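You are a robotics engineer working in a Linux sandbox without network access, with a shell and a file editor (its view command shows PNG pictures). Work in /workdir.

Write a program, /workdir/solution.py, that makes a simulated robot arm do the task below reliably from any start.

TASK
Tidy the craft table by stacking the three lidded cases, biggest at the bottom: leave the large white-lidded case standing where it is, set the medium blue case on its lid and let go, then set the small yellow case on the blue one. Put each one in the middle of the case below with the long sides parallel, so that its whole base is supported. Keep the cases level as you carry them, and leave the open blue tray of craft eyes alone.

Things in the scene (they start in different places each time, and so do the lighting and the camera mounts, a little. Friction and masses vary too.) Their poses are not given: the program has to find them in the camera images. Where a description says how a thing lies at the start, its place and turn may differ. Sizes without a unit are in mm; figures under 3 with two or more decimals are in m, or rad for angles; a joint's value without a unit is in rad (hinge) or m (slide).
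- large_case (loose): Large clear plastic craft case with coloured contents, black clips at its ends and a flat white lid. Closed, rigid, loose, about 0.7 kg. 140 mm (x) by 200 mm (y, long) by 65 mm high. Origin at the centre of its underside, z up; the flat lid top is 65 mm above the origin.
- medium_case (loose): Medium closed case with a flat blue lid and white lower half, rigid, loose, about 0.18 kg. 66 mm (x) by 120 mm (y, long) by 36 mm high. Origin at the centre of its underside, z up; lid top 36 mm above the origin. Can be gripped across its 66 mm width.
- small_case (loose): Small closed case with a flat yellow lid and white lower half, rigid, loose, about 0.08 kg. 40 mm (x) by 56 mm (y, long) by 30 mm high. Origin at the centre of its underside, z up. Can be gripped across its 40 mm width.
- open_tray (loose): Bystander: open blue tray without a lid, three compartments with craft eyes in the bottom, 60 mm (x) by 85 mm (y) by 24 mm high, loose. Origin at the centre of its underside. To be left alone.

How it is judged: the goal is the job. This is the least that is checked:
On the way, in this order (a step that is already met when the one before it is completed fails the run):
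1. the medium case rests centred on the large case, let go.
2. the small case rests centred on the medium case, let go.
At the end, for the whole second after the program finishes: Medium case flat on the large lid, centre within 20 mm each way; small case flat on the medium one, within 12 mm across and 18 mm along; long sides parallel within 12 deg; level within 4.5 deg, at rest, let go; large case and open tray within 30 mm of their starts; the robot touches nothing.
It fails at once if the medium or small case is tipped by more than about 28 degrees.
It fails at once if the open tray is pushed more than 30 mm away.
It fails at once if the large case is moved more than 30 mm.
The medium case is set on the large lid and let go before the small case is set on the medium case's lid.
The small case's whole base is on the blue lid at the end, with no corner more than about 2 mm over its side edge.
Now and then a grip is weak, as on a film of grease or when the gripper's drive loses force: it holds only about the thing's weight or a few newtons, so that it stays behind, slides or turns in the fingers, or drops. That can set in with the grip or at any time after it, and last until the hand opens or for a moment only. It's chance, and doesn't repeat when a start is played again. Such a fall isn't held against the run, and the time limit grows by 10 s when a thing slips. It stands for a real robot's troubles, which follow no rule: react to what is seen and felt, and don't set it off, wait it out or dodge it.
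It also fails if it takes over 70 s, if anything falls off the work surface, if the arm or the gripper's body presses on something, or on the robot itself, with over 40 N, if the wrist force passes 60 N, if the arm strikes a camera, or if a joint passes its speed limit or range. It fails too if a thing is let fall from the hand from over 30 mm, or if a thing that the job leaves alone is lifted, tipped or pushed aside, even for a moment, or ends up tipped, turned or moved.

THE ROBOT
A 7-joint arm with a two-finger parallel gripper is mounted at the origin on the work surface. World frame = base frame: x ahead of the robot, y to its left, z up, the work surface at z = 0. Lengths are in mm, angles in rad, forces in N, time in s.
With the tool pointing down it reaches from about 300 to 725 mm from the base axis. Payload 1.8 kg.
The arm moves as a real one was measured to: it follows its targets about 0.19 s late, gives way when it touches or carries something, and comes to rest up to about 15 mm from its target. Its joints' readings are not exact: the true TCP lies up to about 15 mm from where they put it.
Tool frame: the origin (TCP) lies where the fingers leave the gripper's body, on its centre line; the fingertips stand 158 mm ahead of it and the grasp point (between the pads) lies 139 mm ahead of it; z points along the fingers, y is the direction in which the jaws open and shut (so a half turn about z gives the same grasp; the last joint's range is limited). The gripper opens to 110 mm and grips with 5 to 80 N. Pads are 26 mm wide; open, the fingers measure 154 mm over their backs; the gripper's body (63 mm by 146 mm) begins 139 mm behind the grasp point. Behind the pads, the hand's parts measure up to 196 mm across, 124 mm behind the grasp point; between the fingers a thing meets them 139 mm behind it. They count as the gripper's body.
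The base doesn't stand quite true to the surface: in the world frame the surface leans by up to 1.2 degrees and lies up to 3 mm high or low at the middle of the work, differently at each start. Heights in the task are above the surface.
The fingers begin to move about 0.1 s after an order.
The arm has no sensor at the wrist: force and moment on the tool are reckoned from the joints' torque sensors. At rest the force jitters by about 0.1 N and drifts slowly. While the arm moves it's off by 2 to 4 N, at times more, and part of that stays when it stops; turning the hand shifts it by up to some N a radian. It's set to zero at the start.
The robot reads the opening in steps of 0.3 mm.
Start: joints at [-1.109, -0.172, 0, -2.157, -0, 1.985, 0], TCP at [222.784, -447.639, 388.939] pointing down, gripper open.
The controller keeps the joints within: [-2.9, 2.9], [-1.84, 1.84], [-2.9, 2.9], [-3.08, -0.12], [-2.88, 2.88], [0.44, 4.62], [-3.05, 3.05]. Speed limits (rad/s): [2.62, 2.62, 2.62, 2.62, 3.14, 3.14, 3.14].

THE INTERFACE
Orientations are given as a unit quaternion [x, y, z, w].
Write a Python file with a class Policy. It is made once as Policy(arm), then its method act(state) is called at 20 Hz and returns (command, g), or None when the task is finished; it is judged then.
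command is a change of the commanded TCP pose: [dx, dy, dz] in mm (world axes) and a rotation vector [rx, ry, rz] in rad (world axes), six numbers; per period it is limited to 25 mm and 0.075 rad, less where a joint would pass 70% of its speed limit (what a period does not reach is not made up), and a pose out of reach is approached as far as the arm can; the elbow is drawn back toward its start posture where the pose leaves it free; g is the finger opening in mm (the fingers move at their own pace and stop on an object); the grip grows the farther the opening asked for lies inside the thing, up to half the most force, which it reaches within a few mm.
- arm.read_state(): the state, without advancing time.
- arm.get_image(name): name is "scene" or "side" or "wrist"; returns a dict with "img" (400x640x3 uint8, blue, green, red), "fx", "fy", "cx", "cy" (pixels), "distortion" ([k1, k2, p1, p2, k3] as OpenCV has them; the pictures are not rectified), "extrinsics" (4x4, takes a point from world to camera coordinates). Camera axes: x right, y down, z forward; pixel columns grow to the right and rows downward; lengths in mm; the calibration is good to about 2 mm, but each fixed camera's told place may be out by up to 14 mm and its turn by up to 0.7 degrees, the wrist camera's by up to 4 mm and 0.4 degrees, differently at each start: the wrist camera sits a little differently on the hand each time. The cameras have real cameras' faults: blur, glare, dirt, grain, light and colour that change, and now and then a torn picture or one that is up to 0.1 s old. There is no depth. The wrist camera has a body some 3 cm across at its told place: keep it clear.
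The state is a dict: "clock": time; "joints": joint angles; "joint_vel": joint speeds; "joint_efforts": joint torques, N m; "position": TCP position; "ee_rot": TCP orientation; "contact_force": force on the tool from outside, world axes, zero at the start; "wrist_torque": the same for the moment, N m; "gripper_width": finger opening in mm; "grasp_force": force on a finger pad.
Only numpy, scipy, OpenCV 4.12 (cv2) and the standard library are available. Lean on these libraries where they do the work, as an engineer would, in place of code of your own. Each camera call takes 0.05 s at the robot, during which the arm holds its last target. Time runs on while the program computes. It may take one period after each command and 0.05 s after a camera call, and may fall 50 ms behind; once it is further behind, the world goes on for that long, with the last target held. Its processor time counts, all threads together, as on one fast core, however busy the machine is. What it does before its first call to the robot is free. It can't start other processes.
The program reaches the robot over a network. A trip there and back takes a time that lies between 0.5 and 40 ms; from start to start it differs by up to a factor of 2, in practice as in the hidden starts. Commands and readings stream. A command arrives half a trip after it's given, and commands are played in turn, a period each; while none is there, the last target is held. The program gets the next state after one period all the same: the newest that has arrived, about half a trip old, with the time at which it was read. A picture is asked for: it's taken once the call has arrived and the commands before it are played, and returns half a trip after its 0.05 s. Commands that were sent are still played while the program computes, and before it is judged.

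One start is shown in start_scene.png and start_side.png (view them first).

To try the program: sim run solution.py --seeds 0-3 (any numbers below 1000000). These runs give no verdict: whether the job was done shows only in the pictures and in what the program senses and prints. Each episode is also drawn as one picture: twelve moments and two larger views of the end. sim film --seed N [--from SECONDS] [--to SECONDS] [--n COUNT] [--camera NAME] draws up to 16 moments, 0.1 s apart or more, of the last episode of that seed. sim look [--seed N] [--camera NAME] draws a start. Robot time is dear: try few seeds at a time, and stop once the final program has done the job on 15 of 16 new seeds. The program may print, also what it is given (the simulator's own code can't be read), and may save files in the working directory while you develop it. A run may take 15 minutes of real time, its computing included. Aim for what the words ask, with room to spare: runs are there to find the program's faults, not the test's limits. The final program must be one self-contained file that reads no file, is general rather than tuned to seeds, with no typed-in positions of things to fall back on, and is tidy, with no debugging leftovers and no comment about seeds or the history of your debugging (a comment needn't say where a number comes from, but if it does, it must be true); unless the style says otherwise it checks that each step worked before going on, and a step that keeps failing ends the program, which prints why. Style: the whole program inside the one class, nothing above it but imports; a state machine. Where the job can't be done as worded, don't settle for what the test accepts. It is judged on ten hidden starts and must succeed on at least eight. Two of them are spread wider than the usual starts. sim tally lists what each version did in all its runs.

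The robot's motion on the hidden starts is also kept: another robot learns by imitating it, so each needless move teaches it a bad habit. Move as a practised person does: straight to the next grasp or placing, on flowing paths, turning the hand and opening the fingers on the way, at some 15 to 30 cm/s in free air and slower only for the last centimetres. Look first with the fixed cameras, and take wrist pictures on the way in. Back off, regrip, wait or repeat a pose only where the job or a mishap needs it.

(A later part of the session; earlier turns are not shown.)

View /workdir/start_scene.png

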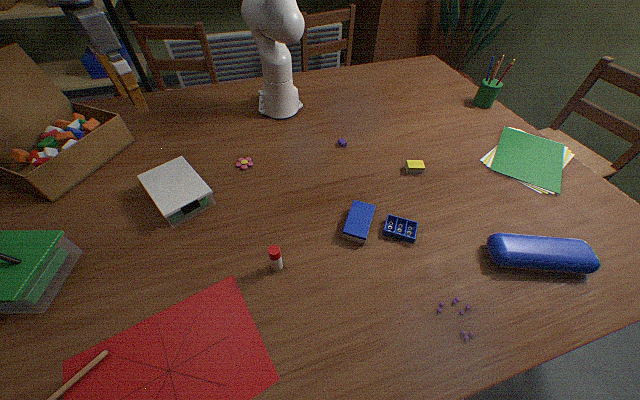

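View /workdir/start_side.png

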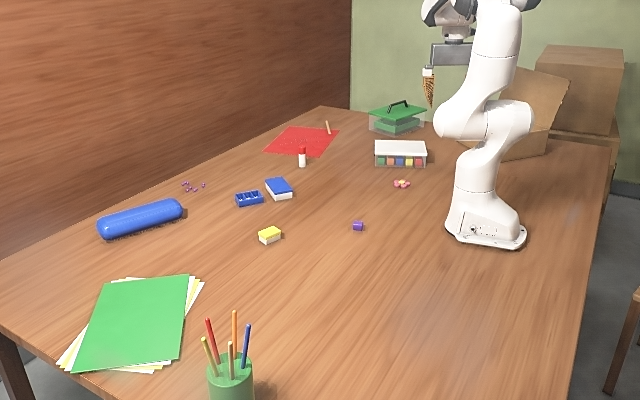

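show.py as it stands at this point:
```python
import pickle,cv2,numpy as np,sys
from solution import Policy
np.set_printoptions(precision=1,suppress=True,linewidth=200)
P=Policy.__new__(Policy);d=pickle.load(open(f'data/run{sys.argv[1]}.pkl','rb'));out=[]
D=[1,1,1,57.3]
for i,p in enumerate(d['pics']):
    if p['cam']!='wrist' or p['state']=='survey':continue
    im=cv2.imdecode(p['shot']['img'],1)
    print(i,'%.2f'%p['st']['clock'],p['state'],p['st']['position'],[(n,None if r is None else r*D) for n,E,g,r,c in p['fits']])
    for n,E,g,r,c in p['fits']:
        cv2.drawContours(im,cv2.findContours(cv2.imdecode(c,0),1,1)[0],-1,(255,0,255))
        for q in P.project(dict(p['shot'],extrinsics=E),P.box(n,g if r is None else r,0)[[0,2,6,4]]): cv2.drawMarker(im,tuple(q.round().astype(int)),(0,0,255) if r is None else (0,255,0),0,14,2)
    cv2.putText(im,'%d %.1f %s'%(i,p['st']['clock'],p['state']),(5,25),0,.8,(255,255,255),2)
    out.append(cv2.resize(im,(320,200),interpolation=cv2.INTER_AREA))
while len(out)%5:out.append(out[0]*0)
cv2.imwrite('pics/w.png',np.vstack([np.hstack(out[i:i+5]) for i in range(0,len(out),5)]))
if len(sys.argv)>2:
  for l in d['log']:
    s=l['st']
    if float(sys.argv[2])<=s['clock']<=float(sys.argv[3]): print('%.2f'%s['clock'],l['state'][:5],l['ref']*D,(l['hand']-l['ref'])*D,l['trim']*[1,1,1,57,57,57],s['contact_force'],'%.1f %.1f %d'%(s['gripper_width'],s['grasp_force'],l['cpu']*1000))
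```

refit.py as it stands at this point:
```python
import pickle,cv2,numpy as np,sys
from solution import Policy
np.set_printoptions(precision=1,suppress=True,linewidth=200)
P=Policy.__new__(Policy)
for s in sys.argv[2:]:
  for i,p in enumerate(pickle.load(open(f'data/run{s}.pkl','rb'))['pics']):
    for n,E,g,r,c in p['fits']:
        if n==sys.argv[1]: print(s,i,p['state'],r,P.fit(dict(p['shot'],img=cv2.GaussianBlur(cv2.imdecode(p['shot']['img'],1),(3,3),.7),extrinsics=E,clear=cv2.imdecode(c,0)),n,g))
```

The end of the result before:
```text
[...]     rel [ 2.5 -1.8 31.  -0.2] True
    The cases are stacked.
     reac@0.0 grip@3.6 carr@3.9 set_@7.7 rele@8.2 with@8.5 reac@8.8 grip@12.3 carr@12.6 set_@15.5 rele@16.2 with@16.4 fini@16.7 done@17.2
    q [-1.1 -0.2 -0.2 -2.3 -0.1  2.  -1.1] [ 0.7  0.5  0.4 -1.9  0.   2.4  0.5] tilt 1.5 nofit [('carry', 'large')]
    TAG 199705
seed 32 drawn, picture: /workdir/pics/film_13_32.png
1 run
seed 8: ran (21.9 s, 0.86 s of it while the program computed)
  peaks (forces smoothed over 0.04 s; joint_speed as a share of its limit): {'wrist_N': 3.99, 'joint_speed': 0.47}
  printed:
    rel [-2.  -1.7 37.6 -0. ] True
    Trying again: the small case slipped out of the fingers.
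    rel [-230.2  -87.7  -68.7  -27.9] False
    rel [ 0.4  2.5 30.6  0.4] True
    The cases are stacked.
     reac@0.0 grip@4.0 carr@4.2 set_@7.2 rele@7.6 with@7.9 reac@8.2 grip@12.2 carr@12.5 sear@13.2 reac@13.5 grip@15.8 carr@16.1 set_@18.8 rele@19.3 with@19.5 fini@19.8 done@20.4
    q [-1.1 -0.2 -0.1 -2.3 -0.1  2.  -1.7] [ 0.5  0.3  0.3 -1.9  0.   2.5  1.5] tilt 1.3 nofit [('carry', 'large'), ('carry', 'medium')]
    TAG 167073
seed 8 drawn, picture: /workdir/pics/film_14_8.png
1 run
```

```bash
cd /workdir; python3 show.py 8 12.1 15.9 | grep -E '^[0-9]+\.' | sed -n '1~2p'; python3 show.py 23
```

View /workdir/pics/w.png

View /workdir/pics/film_14_8.png

```text
12.10 reach [443.3 283.  174.2  75.9] [-0.6 -0.3  6.7 -0.3] [ 1.3  0.  -2.1 -0.1 -0.6  0.9] [6.3 4.7 0.3] 63.9 0.0 0
12.20 reach [443.3 283.  173.9  75.9] [-0.2 -0.2  3.3 -0.3] [ 1.3  0.  -2.1 -0.1 -0.6  0.9] [6.8 5.  0.5] 63.9 0.0 1
12.30 grip [443.3 283.  173.7  75.9] [-0.1 -0.   0.8 -0.3] [ 1.3  0.  -2.1 -0.1 -0.6  0.9] [7.  5.2 0.8] 63.9 0.0 0
12.40 grip [443.3 283.  173.7  75.9] [-0.1  0.  -0.4 -0.2] [ 1.3  0.  -2.1 -0.1 -0.6  0.9] [7.4 5.1 1.1] 63.4 0.0 0
12.50 grip [443.3 283.  173.7  75.9] [ 0.1 -0.  -0.6 -0.2] [ 1.3  0.  -2.  -0.1 -0.7  0.9] [7.2 5.  1.7] 38.6 18.8 8
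12.69 carry [443.3 283.  178.5  75.9] [ 0.4  0.  -5.6 -0.2] [ 1.1  0.  -1.5 -0.  -0.7  0.9] [7.  4.8 2.5] 37.5 29.7 1
12.79 carry [443.3 283.  189.9  75.9] [  0.5  -0.  -16.9  -0.1] [ 0.7  0.  -1.  -0.  -0.5  0.7] [7.1 5.  1.3] 39.7 2.6 0
12.89 carry [443.3 283.  207.8  75.9] [  0.6  -0.1 -34.8  -0.1] [ 0.4  0.  -0.2  0.  -0.4  0.5] [7.  5.2 0.7] 39.7 2.3 0
12.99 carry [444.2 281.7 227.8  76.4] [  0.7   1.5 -52.9  -0.6] [ 0.   0.   1.2  0.  -0.2  0.3] [ 7.1  5.1 -1.6] 39.7 2.3 1
13.09 carry [448.9 275.1 247.8  78.9] [ -2.3   7.9 -65.1  -3.1] [-0.5 -0.   3.1  0.  -0.1  0.2] [ 6.7  5.4 -4.2] 39.7 2.3 0
13.19 carry [457.3 263.1 267.8  83.4] [ -9.6  18.8 -68.4  -7.5] [-1.   0.1  4.4  0.1 -0.   0.2] [ 7.6  6.7 -4. ] 33.2 0.0 1
13.29 searc [461.1 257.8 277.8  85.4] [-10.6  21.9 -54.4  -8.2] [-1.3 -0.1  4.5  0.1  0.   0.1] [ 7.3  7.7 -3. ] 30.5 0.0 0
13.39 searc [465.8 251.2 297.5  87.9] [ -9.9  23.1 -48.1  -7.9] [-1.5 -0.6  3.6  0.1  0.1  0.2] [ 6.9  6.  -0.5] 30.7 0.0 0
13.49 searc [466.8 249.9 313.7  88.4] [ -5.5  16.  -43.7  -5.8] [-1.8 -0.9  2.   0.1  0.2  0.2] [ 7.   6.4 -0.5] 55.5 0.0 0
13.76 reach [464.5 254.2 324.8  86.9] [  3.1  -8.3 -19.8   0.6] [-2.2  0.8  2.1  0.2  0.3  0.4] [ 6.6  7.4 -0.3] 63.9 0.0 0
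13.86 reach [458.8 264.1 329.4  83.4] [  9.1 -18.  -18.9   4.5] [-2.   1.4  1.9  0.2  0.3  0.4] [ 6.9  8.4 -1.7] 63.9 0.0 0
13.96 reach [453.3 273.9 327.6  79.2] [ 14.  -26.  -13.1   8.6] [-1.8  1.9  2.1  0.2  0.3  0.3] [ 7.3  7.1 -2.1] 63.9 0.0 42
14.15 reach [451.  278.3 319.2  76.6] [ 11.4 -15.8   5.    7.5] [-3.1  3.1  3.2  0.2  0.3 -0.3] [ 7.4  6.1 -1.2] 63.9 0.0 0
14.25 reach [450.3 279.7 304.3  75.8] [ 8.1 -9.  22.2  6.2] [-2.8  2.2  2.7  0.1  0.3 -0.4] [ 7.8  6.  -0.4] 63.9 0.0 0
14.35 reach [449.9 280.3 286.3  75.5] [ 3.9 -3.2 39.4  3.5] [-2.1  1.1  1.5  0.1  0.2 -0.4] [8.9 5.9 0.8] 63.9 0.0 16
14.55 reach [449.7 280.5 268.3  75.5] [-3.7 -2.4 41.3  1. ] [-0.1  0.8 -2.2  0.1  0.  -0.4] [8.2 6.  0.1] 63.9 0.0 1
14.65 reach [449.6 280.6 250.3  75.4] [-4.3 -2.6 47.8  0.7] [ 0.9  0.9 -2.4  0.2 -0.1 -0.3] [7.9 6.  1.3] 63.9 0.0 0
14.75 reach [449.2 281.  232.3  75.3] [-0.6 -0.6 51.   0.5] [ 1.   0.6 -2.3  0.1 -0.2 -0.3] [8.1 5.  0.5] 63.9 0.0 17
14.95 reach [448.8 281.3 214.3  75.2] [-0.6 -0.8 33.2  0.3] [ 0.9  0.3 -1.9 -0.  -0.2 -0.2] [ 7.3  6.1 -1. ] 63.9 0.0 1
15.05 reach [448.6 281.4 200.3  75.2] [-1.9 -1.7 34.9  0.3] [ 1.1  0.4 -0.5 -0.  -0.3 -0.2] [6.9 5.8 0. ] 63.9 0.0 0
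15.15 reach [448.3 281.6 191.3  75.2] [-0.3 -1.1 33.7  0.1] [ 1.2  0.5 -0.  -0.1 -0.4 -0.2] [7.4 5.2 2.3] 63.9 0.0 16
15.34 reach [448.  281.7 185.4  75.2] [ 0.8 -0.4 18.1  0.1] [ 0.9  0.4 -1.2 -0.2 -0.5 -0.2] [6.7 5.9 1. ] 63.9 0.0 0
15.44 reach [447.9 281.8 180.9  75.2] [-0.5 -0.8 14.   0.1] [ 1.   0.4 -1.  -0.2 -0.5 -0.2] [7.9 6.1 0.5] 63.9 0.0 0
15.54 reach [447.8 281.8 177.2  75.2] [-1.1 -0.8 11.5  0.1] [ 1.2  0.5 -0.7 -0.2 -0.6 -0.2] [7.3 6.  0.1] 63.9 0.0 0
15.64 reach [447.8 281.8 175.7  75.2] [-0.2 -0.3  8.7  0.1] [ 1.3  0.5 -0.6 -0.2 -0.7 -0.2] [7.  6.  0.5] 63.9 0.0 0
15.74 reach [447.8 281.8 175.2  75.2] [0.6 0.1 5.7 0.1] [ 1.2  0.5 -0.7 -0.2 -0.7 -0.2] [7.4 6.1 0.1] 63.9 0.0 0
15.84 reach [447.8 281.8 175.1  75.2] [ 0.5 -0.   3.   0.1] [ 1.1  0.5 -0.7 -0.2 -0.8 -0.2] [7.6 6.  0.7] 63.9 0.0 0
3 4.14 reach [470.2 330.7 270.7] [('medium', array([512.5, 397. ,  43.5,  56.5]))]
4 4.53 reach [494.4 380.1 259.8] [('medium', array([513. , 398. ,  43. ,  55.9]))]
5 4.91 reach [510.1 393.5 236.4] [('medium', array([512.3, 398.1,  41.1,  56.1]))]
6 5.28 reach [513.3 396.6 210.3] [('medium', array([511.8, 398.4,  41.2,  56.1]))]
7 6.22 grip [513.4 399.4 172.3] [('medium', array([  -1.2,   -0.5, -131.8,    0. ]))]
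8 8.50 carry [537.3   7.5 268. ] [('medium', array([  -1. ,   -0.3, -131.4,   -0.1])), ('large', None)]
9 8.88 carry [535.6 -51.3 268.5] [('medium', array([  -1.3,   -0.3, -131.8,   -0. ])), ('large', None)]
10 9.26 carry [536.4 -66.7 271.4] [('medium', array([  -1.2,   -0.3, -131.6,   -0. ])), ('large', array([557.1, -90.7,  73.8,  52.4]))]
11 9.65 carry [539.  -70.1 274.5] [('medium', array([  -1.3,   -0.3, -131.9,    0. ])), ('large', array([557. , -90.9,  73.7,  52.1]))]
12 10.03 carry [552.2 -89.8 276.5] [('medium', array([  -1.3,   -0.4, -131.9,    0.1])), ('large', array([556.6, -91.1,  72.1,  52.4]))]
13 11.67 withdraw [560.5 -89.8 245.1] [('medium', array([559. , -90.9, 110.1,  52.5])), ('large', array([556.6, -90.2,  71.7,  52.5]))]
14 12.60 reach [ 519.2 -193.   303.2] [('small', None)]
15 12.97 reach [ 501.1 -226.4  307.1] [('small', array([ 505.1, -254.4,   43.1,  167.4]))]
16 13.35 reach [ 496.1 -234.8  305.4] [('small', array([ 504.6, -254.6,   41.8,  167.7]))]
17 13.73 reach [ 500.5 -253.6  263.6] [('small', array([ 504.9, -253.4,   42.5,  168.1]))]
18 14.12 reach [ 507.2 -253.3  238.3] [('small', array([ 504.4, -252.8,   40.9,  167.8]))]
19 14.49 reach [ 504.3 -252.8  205.4] [('small', array([ 505. , -252.2,   42.1,  168.1]))]
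20 15.17 grip [ 506.  -252.6  181.9] [('small', array([  -0.3,   -1.4, -139.4,    2.3]))]
21 16.50 carry [ 542.8 -133.2  313.6] [('small', array([  -1.7,   -0.5, -143.9,    0.5])), ('medium', array([557.7, -89.6,  99.1,  53.3]))]
22 16.88 carry [551.2 -98.1 314.5] [('small', array([  -2. ,    0.1, -146.2,   -0.5])), ('medium', array([559.2, -92.5, 108.3,  52.9]))]
23 18.62 withdraw [563.6 -91.6 283. ] [('small', array([563.5, -91.5, 140. ,  53.3])), ('medium', array([559.5, -92. , 111.6,  52.3]))]
```

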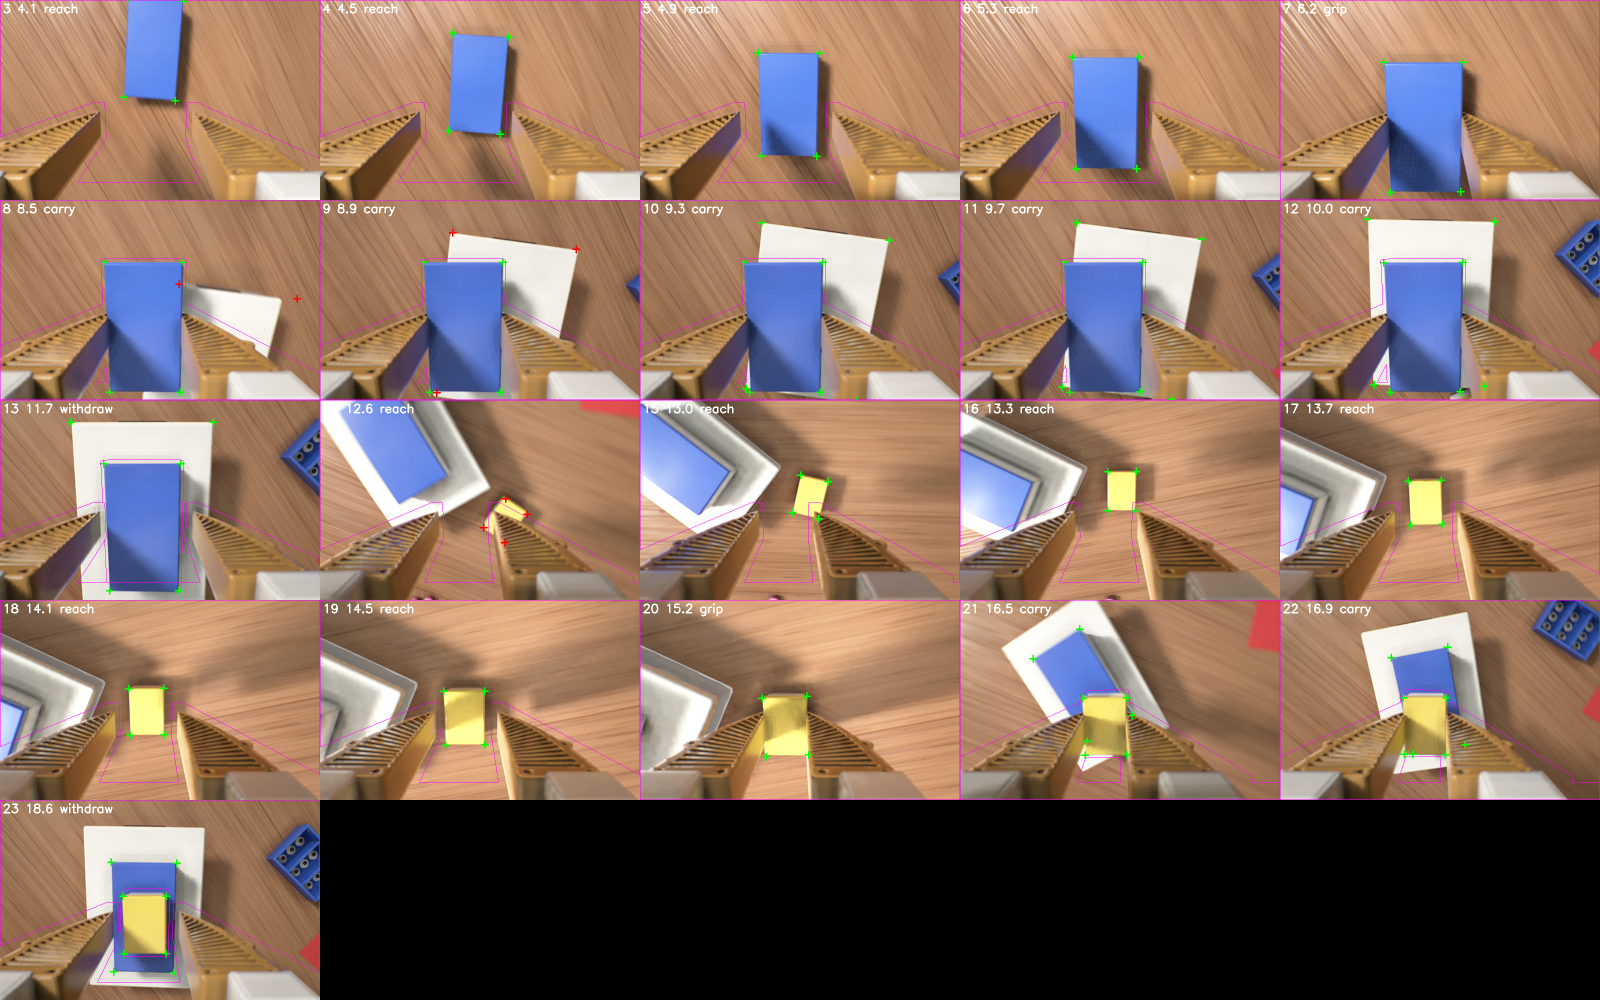

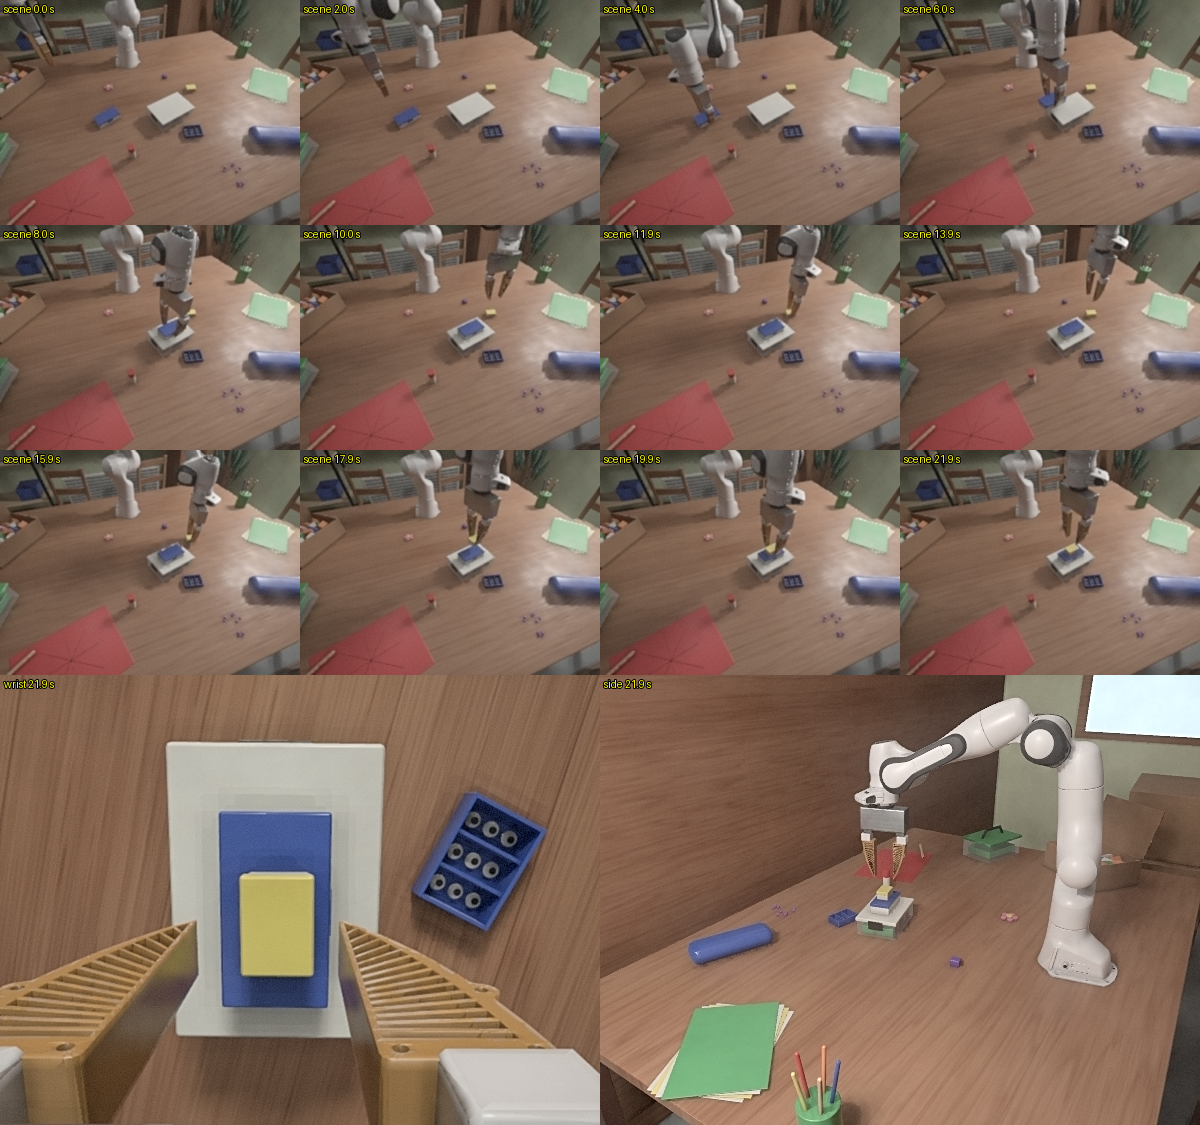

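```bash
cd /workdir; python3 - <<'E'
import pickle,numpy as np
np.set_printoptions(precision=0,suppress=True)
for s in (1,6,8,20,23,32):
    d=pickle.load(open(f'data/run{s}.pkl','rb'))['pics'];p0=d[2]['poses'];o={}
    for p in d:
        for n,E,g,r,c in p['fits']:
            if r is not None and r[2]>0 and (p['state']=='reach' or (n=='large' and p['state']=='carry')): o[n]=(r-p0[n])[:3]
    print(s,o)
E
sed -n 1,330p solution.py
```

```text
1 {'medium': array([-16., -13.,   4.]), 'large': array([-8.,  5.,  1.]), 'small': array([-7., -6., -1.])}
6 {'medium': array([ 4., -7.,  7.]), 'large': array([  3., -16.,   5.]), 'small': array([ 13., -10.,   4.])}
8 {'medium': array([-15.,  -4.,   5.]), 'large': array([-10.,   4.,   2.]), 'small': array([-14.,  12.,   6.])}
20 {'medium': array([  2., -11.,  13.]), 'large': array([  3., -10.,   3.]), 'small': array([-0.,  8.,  3.])}
23 {'medium': array([12., -3.,  5.]), 'large': array([ 18., -19.,   7.]), 'small': array([ 10., -19.,  12.])}
32 {'medium': array([14., -8.,  7.]), 'large': array([ 14., -12.,   4.]), 'small': array([21.,  1.,  5.])}
from collections import deque

import cv2
import numpy as np
from scipy import ndimage, optimize
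from scipy.spatial.transform import Rotation


class Policy:
    """Stacks the medium case on the large one, then the small case on the medium one.

    States, run once for each case after the survey:
        survey -> reach -> grip -> carry -> set_down -> release -> withdraw -> finish
    A grip that feels weak leads through reopen back to grip. A case that slips out of the
    fingers, or is not where it was expected, leads through search back to reach.

    A pose is [x, y, z, yaw]. For a case that is the middle of the lid's top and the direction
    of its long side; for the hand, the TCP and the direction of the tool's x axis. The hand
    frame is the tool frame turned over so that its z points up.
    """

    # Length, width, height, and how far down the sides the lid's colour reaches.
    CASES = {"large": (200.0, 140.0, 65.0, 6.0),
             "medium": (120.0, 66.0, 36.0, 7.0),
             "small": (56.0, 40.0, 30.0, 5.0)}
    BEVEL = 0.3             # a lid's visible edge lies this far inside its outline
    JOBS = (("medium", "large"), ("small", "medium"))

    PERIOD = 0.05
    DELAY, LAG = 0.13, 0.10  # the arm's response: a dead time, then a first-order lag
    GAINS = ((0.25, 0.6), (2.0, 2.0), (0.03, 0.04))   # P, I, D; each for position and rotation
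    TRIM_FADE = 45.0        # travel over which the integral fades
    FINGER = 158.0          # TCP to fingertips
    TIP_GAP = 10.0          # fingertips above the underside of a gripped case
    JAW_ROOM = 24.0         # opening beyond the case's width
    SQUEEZE = 10.0          # opening asked for inside the case's width
    HEADROOM = 40.0         # clearance over the stack while travelling
    BASE_KEEP_OUT = 340.0   # paths bend round the base at this radius
    SPEED, CLIMB, CREEP, ACCEL = 280.0, 200.0, 25.0, 650.0
    TURN_SPEED, TURN_ACCEL = 1.2, 3.5
    TOUCH_FORCE = 4.0
    STACK_TOLERANCE = (9.0, 7.0, 12.0, 0.1)   # along, across, height, turn
    MAX_TRIES = 4
    FLIP = np.diag([1.0, -1.0, -1.0])

    def __init__(self, arm):
        cv2.setNumThreads(1)
        self.arm = arm
        self.now = arm.read_state()
        self.hand = self.hand_pose(self.now)
        self.ref = self.hand.copy()         # where the hand is meant to be
        self.velocity = np.zeros(4)
        self.expected = self.hand.copy()    # where a lagging but frictionless arm would be
        self.expected_at = self.now["clock"]
        self.error = np.zeros(6)
        self.trim = np.zeros(6)             # integral of the tracking error
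        self.sent = (self.hand[:3].copy(), Rotation.from_quat(self.now["ee_rot"]))
        self.trail = deque([(self.now["clock"], *self.ref)], maxlen=12)
        self.forces = deque(maxlen=14)
        self.opening = 110.0
        self.mount = None                   # hand frame -> wrist camera
        self.poses = dict.fromkeys(self.CASES)
        self.sightings = []
        self.misses = 0
        self.rest_force = 0.0
        self.last_picture = -1.0
        self.held = None                    # the gripped case's pose in the hand frame
        self.job = 0
        self.tries = 0
        self.clear_z = -np.inf              # the hand rises to this before it moves sideways
        self.goal = self.ref.copy()
        self.state, self.since = self.survey, self.now["clock"]

    def act(self, state):
        self.now = state
        self.hand = self.hand_pose(state)
        self.forces.append(state["contact_force"][2])
        self.state()
        if self.state == self.done:
            return None
        return self.command(), self.opening

    # ------------------------------------------------------------------ states

    def survey(self):
        """Find the three cases with the fixed cameras."""
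        shots = [self.picture("scene"), self.picture("side")]
        for name in self.CASES:
            self.poses[name] = self.locate(shots, name)
            if self.poses[name] is None:
                self.retry(f"the fixed cameras do not show the {name} case")
                return
        to_world = np.eye(4)
        to_world[:3, :3] = Rotation.from_quat(self.now["ee_rot"]).as_matrix() @ self.FLIP
        to_world[:3, 3] = self.now["position"]
        self.mount = np.array(self.arm.get_image("wrist")["extrinsics"]) @ to_world
        self.tries = 0
        self.start_reach()

    def reach(self):
        """Swing over the case and come down round it, steering by the wrist camera."""
        name, below = self.JOBS[self.job]
        _, width, height, _ = self.CASES[name]
        if self.picture_due(80) and self.hand[2] > self.poses[name][2] + self.FINGER + 5:
            self.sight(self.picture("wrist"), name)
        case = self.poses[name]
        lid_z = case[2] + self.FINGER
        self.goal = np.array([case[0], case[1], lid_z - height + self.TIP_GAP,
                              self.goal[3] + self.half_turn(case[3] - self.goal[3])])
        room = self.finger_room(name)
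        self.opening = width + np.clip(room - 16, 14, self.JAW_ROOM)
        gate_z = max(lid_z, self.poses["large"][2] + self.FINGER) if room < 50 else lid_z
        cruise_z = max(lid_z, self.poses[below][2] + self.FINGER) + self.HEADROOM
        self.swoop(cruise_z, gate_z + 12, self.goal[2], bool(self.sightings))

        bumped = self.offset() < 40 and self.bumped()
        if self.hand[2] < self.goal[2] + (8 if bumped else 4):
            if bumped:
                self.unload(3)
            self.enter(self.grip)
        elif bumped:
            self.unload(3)
            self.start_search(f"the fingers met something beside the {name} case")
        elif self.elapsed() > 10 or (self.misses > 4 and not self.sightings):
            self.start_search(f"could not line up with the {name} case")

    def grip(self):
        """Close the fingers, and check by their opening and force that they hold the case."""
        name, below = self.JOBS[self.job]
        width = self.CASES[name][1]
        self.opening = width - self.SQUEEZE
        self.glide(self.goal)
        on_case = abs(self.now["gripper_width"] - width) < 5
        if on_case and self.now["grasp_force"] > 15:
            self.held = self.relative(self.hand, self.poses[name]) * [1, 0, 1, 0]
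            self.see_held(self.picture("wrist"))
            self.clear_z = min(self.ref[2] + 40, self.placing_pose()[2] + 15)
            self.aim(self.poses[below])
            self.enter(self.carry)
        elif self.elapsed() > 0.9:
            if not on_case:
                self.start_search(f"the fingers did not close on the {name} case")
            elif self.retry(f"the grip on the {name} case is weak"):
                self.enter(self.reopen)

    def reopen(self):
        """Ease the fingers off the standing case to grip it afresh."""
        width = self.CASES[self.JOBS[self.job][0]][1]
        self.opening = width + 14
        if self.now["gripper_width"] > width + 10 or self.elapsed() > 1.5:
            self.enter(self.grip)

    def carry(self):
        """Lift the case and bring it to just above the middle of the lid below."""
        name, below = self.JOBS[self.job]
        if self.lost():
            return
        if self.picture_due(80) and self.hand[2] > self.goal[2] + 18:
            shot = self.picture("wrist")
            self.see_held(shot)
            self.sight(shot, below)
        self.goal = self.placing_pose()
        # A lid that stays hidden is taken to be where it was last seen; withdraw checks the result.
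        decided = bool(self.sightings) or self.misses > 4
        self.swoop(self.goal[2] + self.HEADROOM, self.goal[2] + 12, self.goal[2], decided)
        if self.ref[2] < self.clear_z:
            return
        if self.offset() < 8 and self.velocity[2] <= 0 and self.bumped():
            self.unload(1)
            self.enter(self.release)
        elif self.offset() < 8 and self.ref[2] < self.goal[2] + 6 and decided:
            self.rest_force = np.median(self.forces)
            self.enter(self.set_down)
        elif self.elapsed() > 12:
            self.stop(f"could not line the {name} case up with the {below} one")

    def set_down(self):
        """Creep down until the lid below takes the load."""
        if self.lost():
            return
        self.glide(self.goal - [0, 0, 25, 0], climb=self.CREEP)
        if self.forces[-1] - self.rest_force > self.TOUCH_FORCE:
            self.unload(1)
            self.enter(self.release)
        elif self.elapsed() > 3:
            self.stop("nothing was felt under the case")

    def release(self):
        """Open the fingers clear of the case."""
        name, _ = self.JOBS[self.job]
        width = self.CASES[name][1]
        self.opening = width + self.JAW_ROOM
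        if self.now["gripper_width"] > width + 6:
            self.poses[name] = self.compose(self.hand, self.held)
            self.held = None
            self.misses = 0
            self.clear_z = self.poses[name][2] + self.FINGER + 15
            self.goal[2] = self.poses[name][2] + self.FINGER + self.HEADROOM
            self.enter(self.withdraw)
        elif self.elapsed() > 3:
            self.stop("the fingers do not open")

    def withdraw(self):
        """Rise off the case, and look on the way whether it stands where it should."""
        name, _ = self.JOBS[self.job]
        self.glide(self.goal)
        if not self.picture_due(np.inf):
            return
        shot = self.picture("wrist")
        pose = self.measure(shot, name, self.poses[name])
        if pose is None:
            self.misses += 1
            if self.misses > 2:
                self.start_search(f"the {name} case is not seen where it was put")
        elif self.stacked(shot, pose):
            self.next_job()
        elif self.retry(f"the {name} case stands off centre"):
            self.start_reach()

    def finish(self):
        """Come to rest clear of the stack."""
        self.glide(self.goal)
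        if self.hand[2] > self.goal[2] - 10 or self.elapsed() > 2:
            print("The cases are stacked.")
            self.enter(self.done)

    def search(self):
        """Look for a mislaid case under the hand, and failing that with the fixed cameras."""
        name, below = self.JOBS[self.job]
        self.travel(self.goal + [0, 0, 35 * self.misses, 0])
        if self.elapsed() < 0.3 or not self.picture_due(np.inf):
            return
        shot = self.picture("wrist")
        large_top = self.poses["large"][2]
        for floor in sorted({large_top - self.CASES["large"][2], large_top, self.poses[below][2]}):
            guess = np.array([*self.goal[:2], floor + self.CASES[name][2], 0.0])
            pose = self.measure(shot, name, guess, doubt=120.0, any_turn=True)
            if pose is not None:
                if self.stacked(shot, pose):
                    self.next_job()
                else:
                    self.start_reach()
                return
        self.misses += 1
        if self.misses > 3:
            pose = self.locate([self.picture("scene"), self.picture("side")], name)
            if pose is None:
                self.stop(f"no camera shows the {name} case")
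            else:
                self.poses[name] = pose
                self.start_reach()

    def done(self):
        """The program has ended."""

    # ------------------------------------------------------------- transitions

    def enter(self, state):
        self.state, self.since = state, self.now["clock"]

    def elapsed(self):
        return self.now["clock"] - self.since

    def stop(self, why):
        print(f"Stopping: {why}.")
        self.enter(self.done)

    def retry(self, why):
        """Count a failed step; False, with the program stopped, once it has failed too often."""
        self.tries += 1
        if self.tries > self.MAX_TRIES:
            self.stop(why)
            return False
        print(f"Trying again: {why}.")
        return True

    def start_reach(self):
        self.aim(self.poses[self.JOBS[self.job][0]])
        self.enter(self.reach)

    def start_search(self, why):
        """Open the fingers and rise over the place where the case was last known to be."""
        if not self.retry(why):
            return
        name, below = self.JOBS[self.job]
        cruise_z = self.poses[below][2] + self.FINGER + self.CASES[name][2] + self.HEADROOM
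        self.opening = self.CASES[name][1] + self.JAW_ROOM
        self.held = None
        self.misses = 0
        self.goal = np.array([*self.hand[:2], cruise_z, self.ref[3]])
        self.clear_z = cruise_z - self.HEADROOM + 10
        self.enter(self.search)

    def next_job(self):
        self.job += 1
        self.tries = 0
        if self.job < len(self.JOBS):
            self.start_reach()
        else:
            self.enter(self.finish)

    def lost(self):
        """Whether the fingers have closed on nothing; if so, the search is started."""
        name, _ = self.JOBS[self.job]
        if self.now["gripper_width"] > self.CASES[name][1] - 0.7 * self.SQUEEZE:
            return False
        self.start_search(f"the {name} case slipped out of the fingers")
        return True

    def bumped(self):
        """Whether the upward force on the tool has risen by more than motion explains."""
        return self.forces[-1] - np.median(self.forces) > 2 * self.TOUCH_FORCE

    def stacked(self, shot, pose):
        """Note the pose at which a picture shows the case; is it squarely on the one below?"""
        name, below = self.JOBS[self.job]
        self.poses[name] = pose
        self.hide(shot, self.box(name, pose, 2))
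        under = self.measure(shot, below, self.poses[below])
        if under is not None:
            self.poses[below] = under
        error = self.relative(self.poses[below], pose) - [0, 0, self.CASES[name][2], 0]
        return bool(np.all(np.abs(error) < self.STACK_TOLERANCE))

    # ------------------------------------------------------------------ motion

    def aim(self, case):
        """Head for a case, with whichever hand turn is shorter and keeps the wrist mid-range."""
        bearing = np.arctan2(case[1], case[0])
        twists = self.half_turn(case[3] - bearing) + np.pi * np.arange(-1, 2)
```

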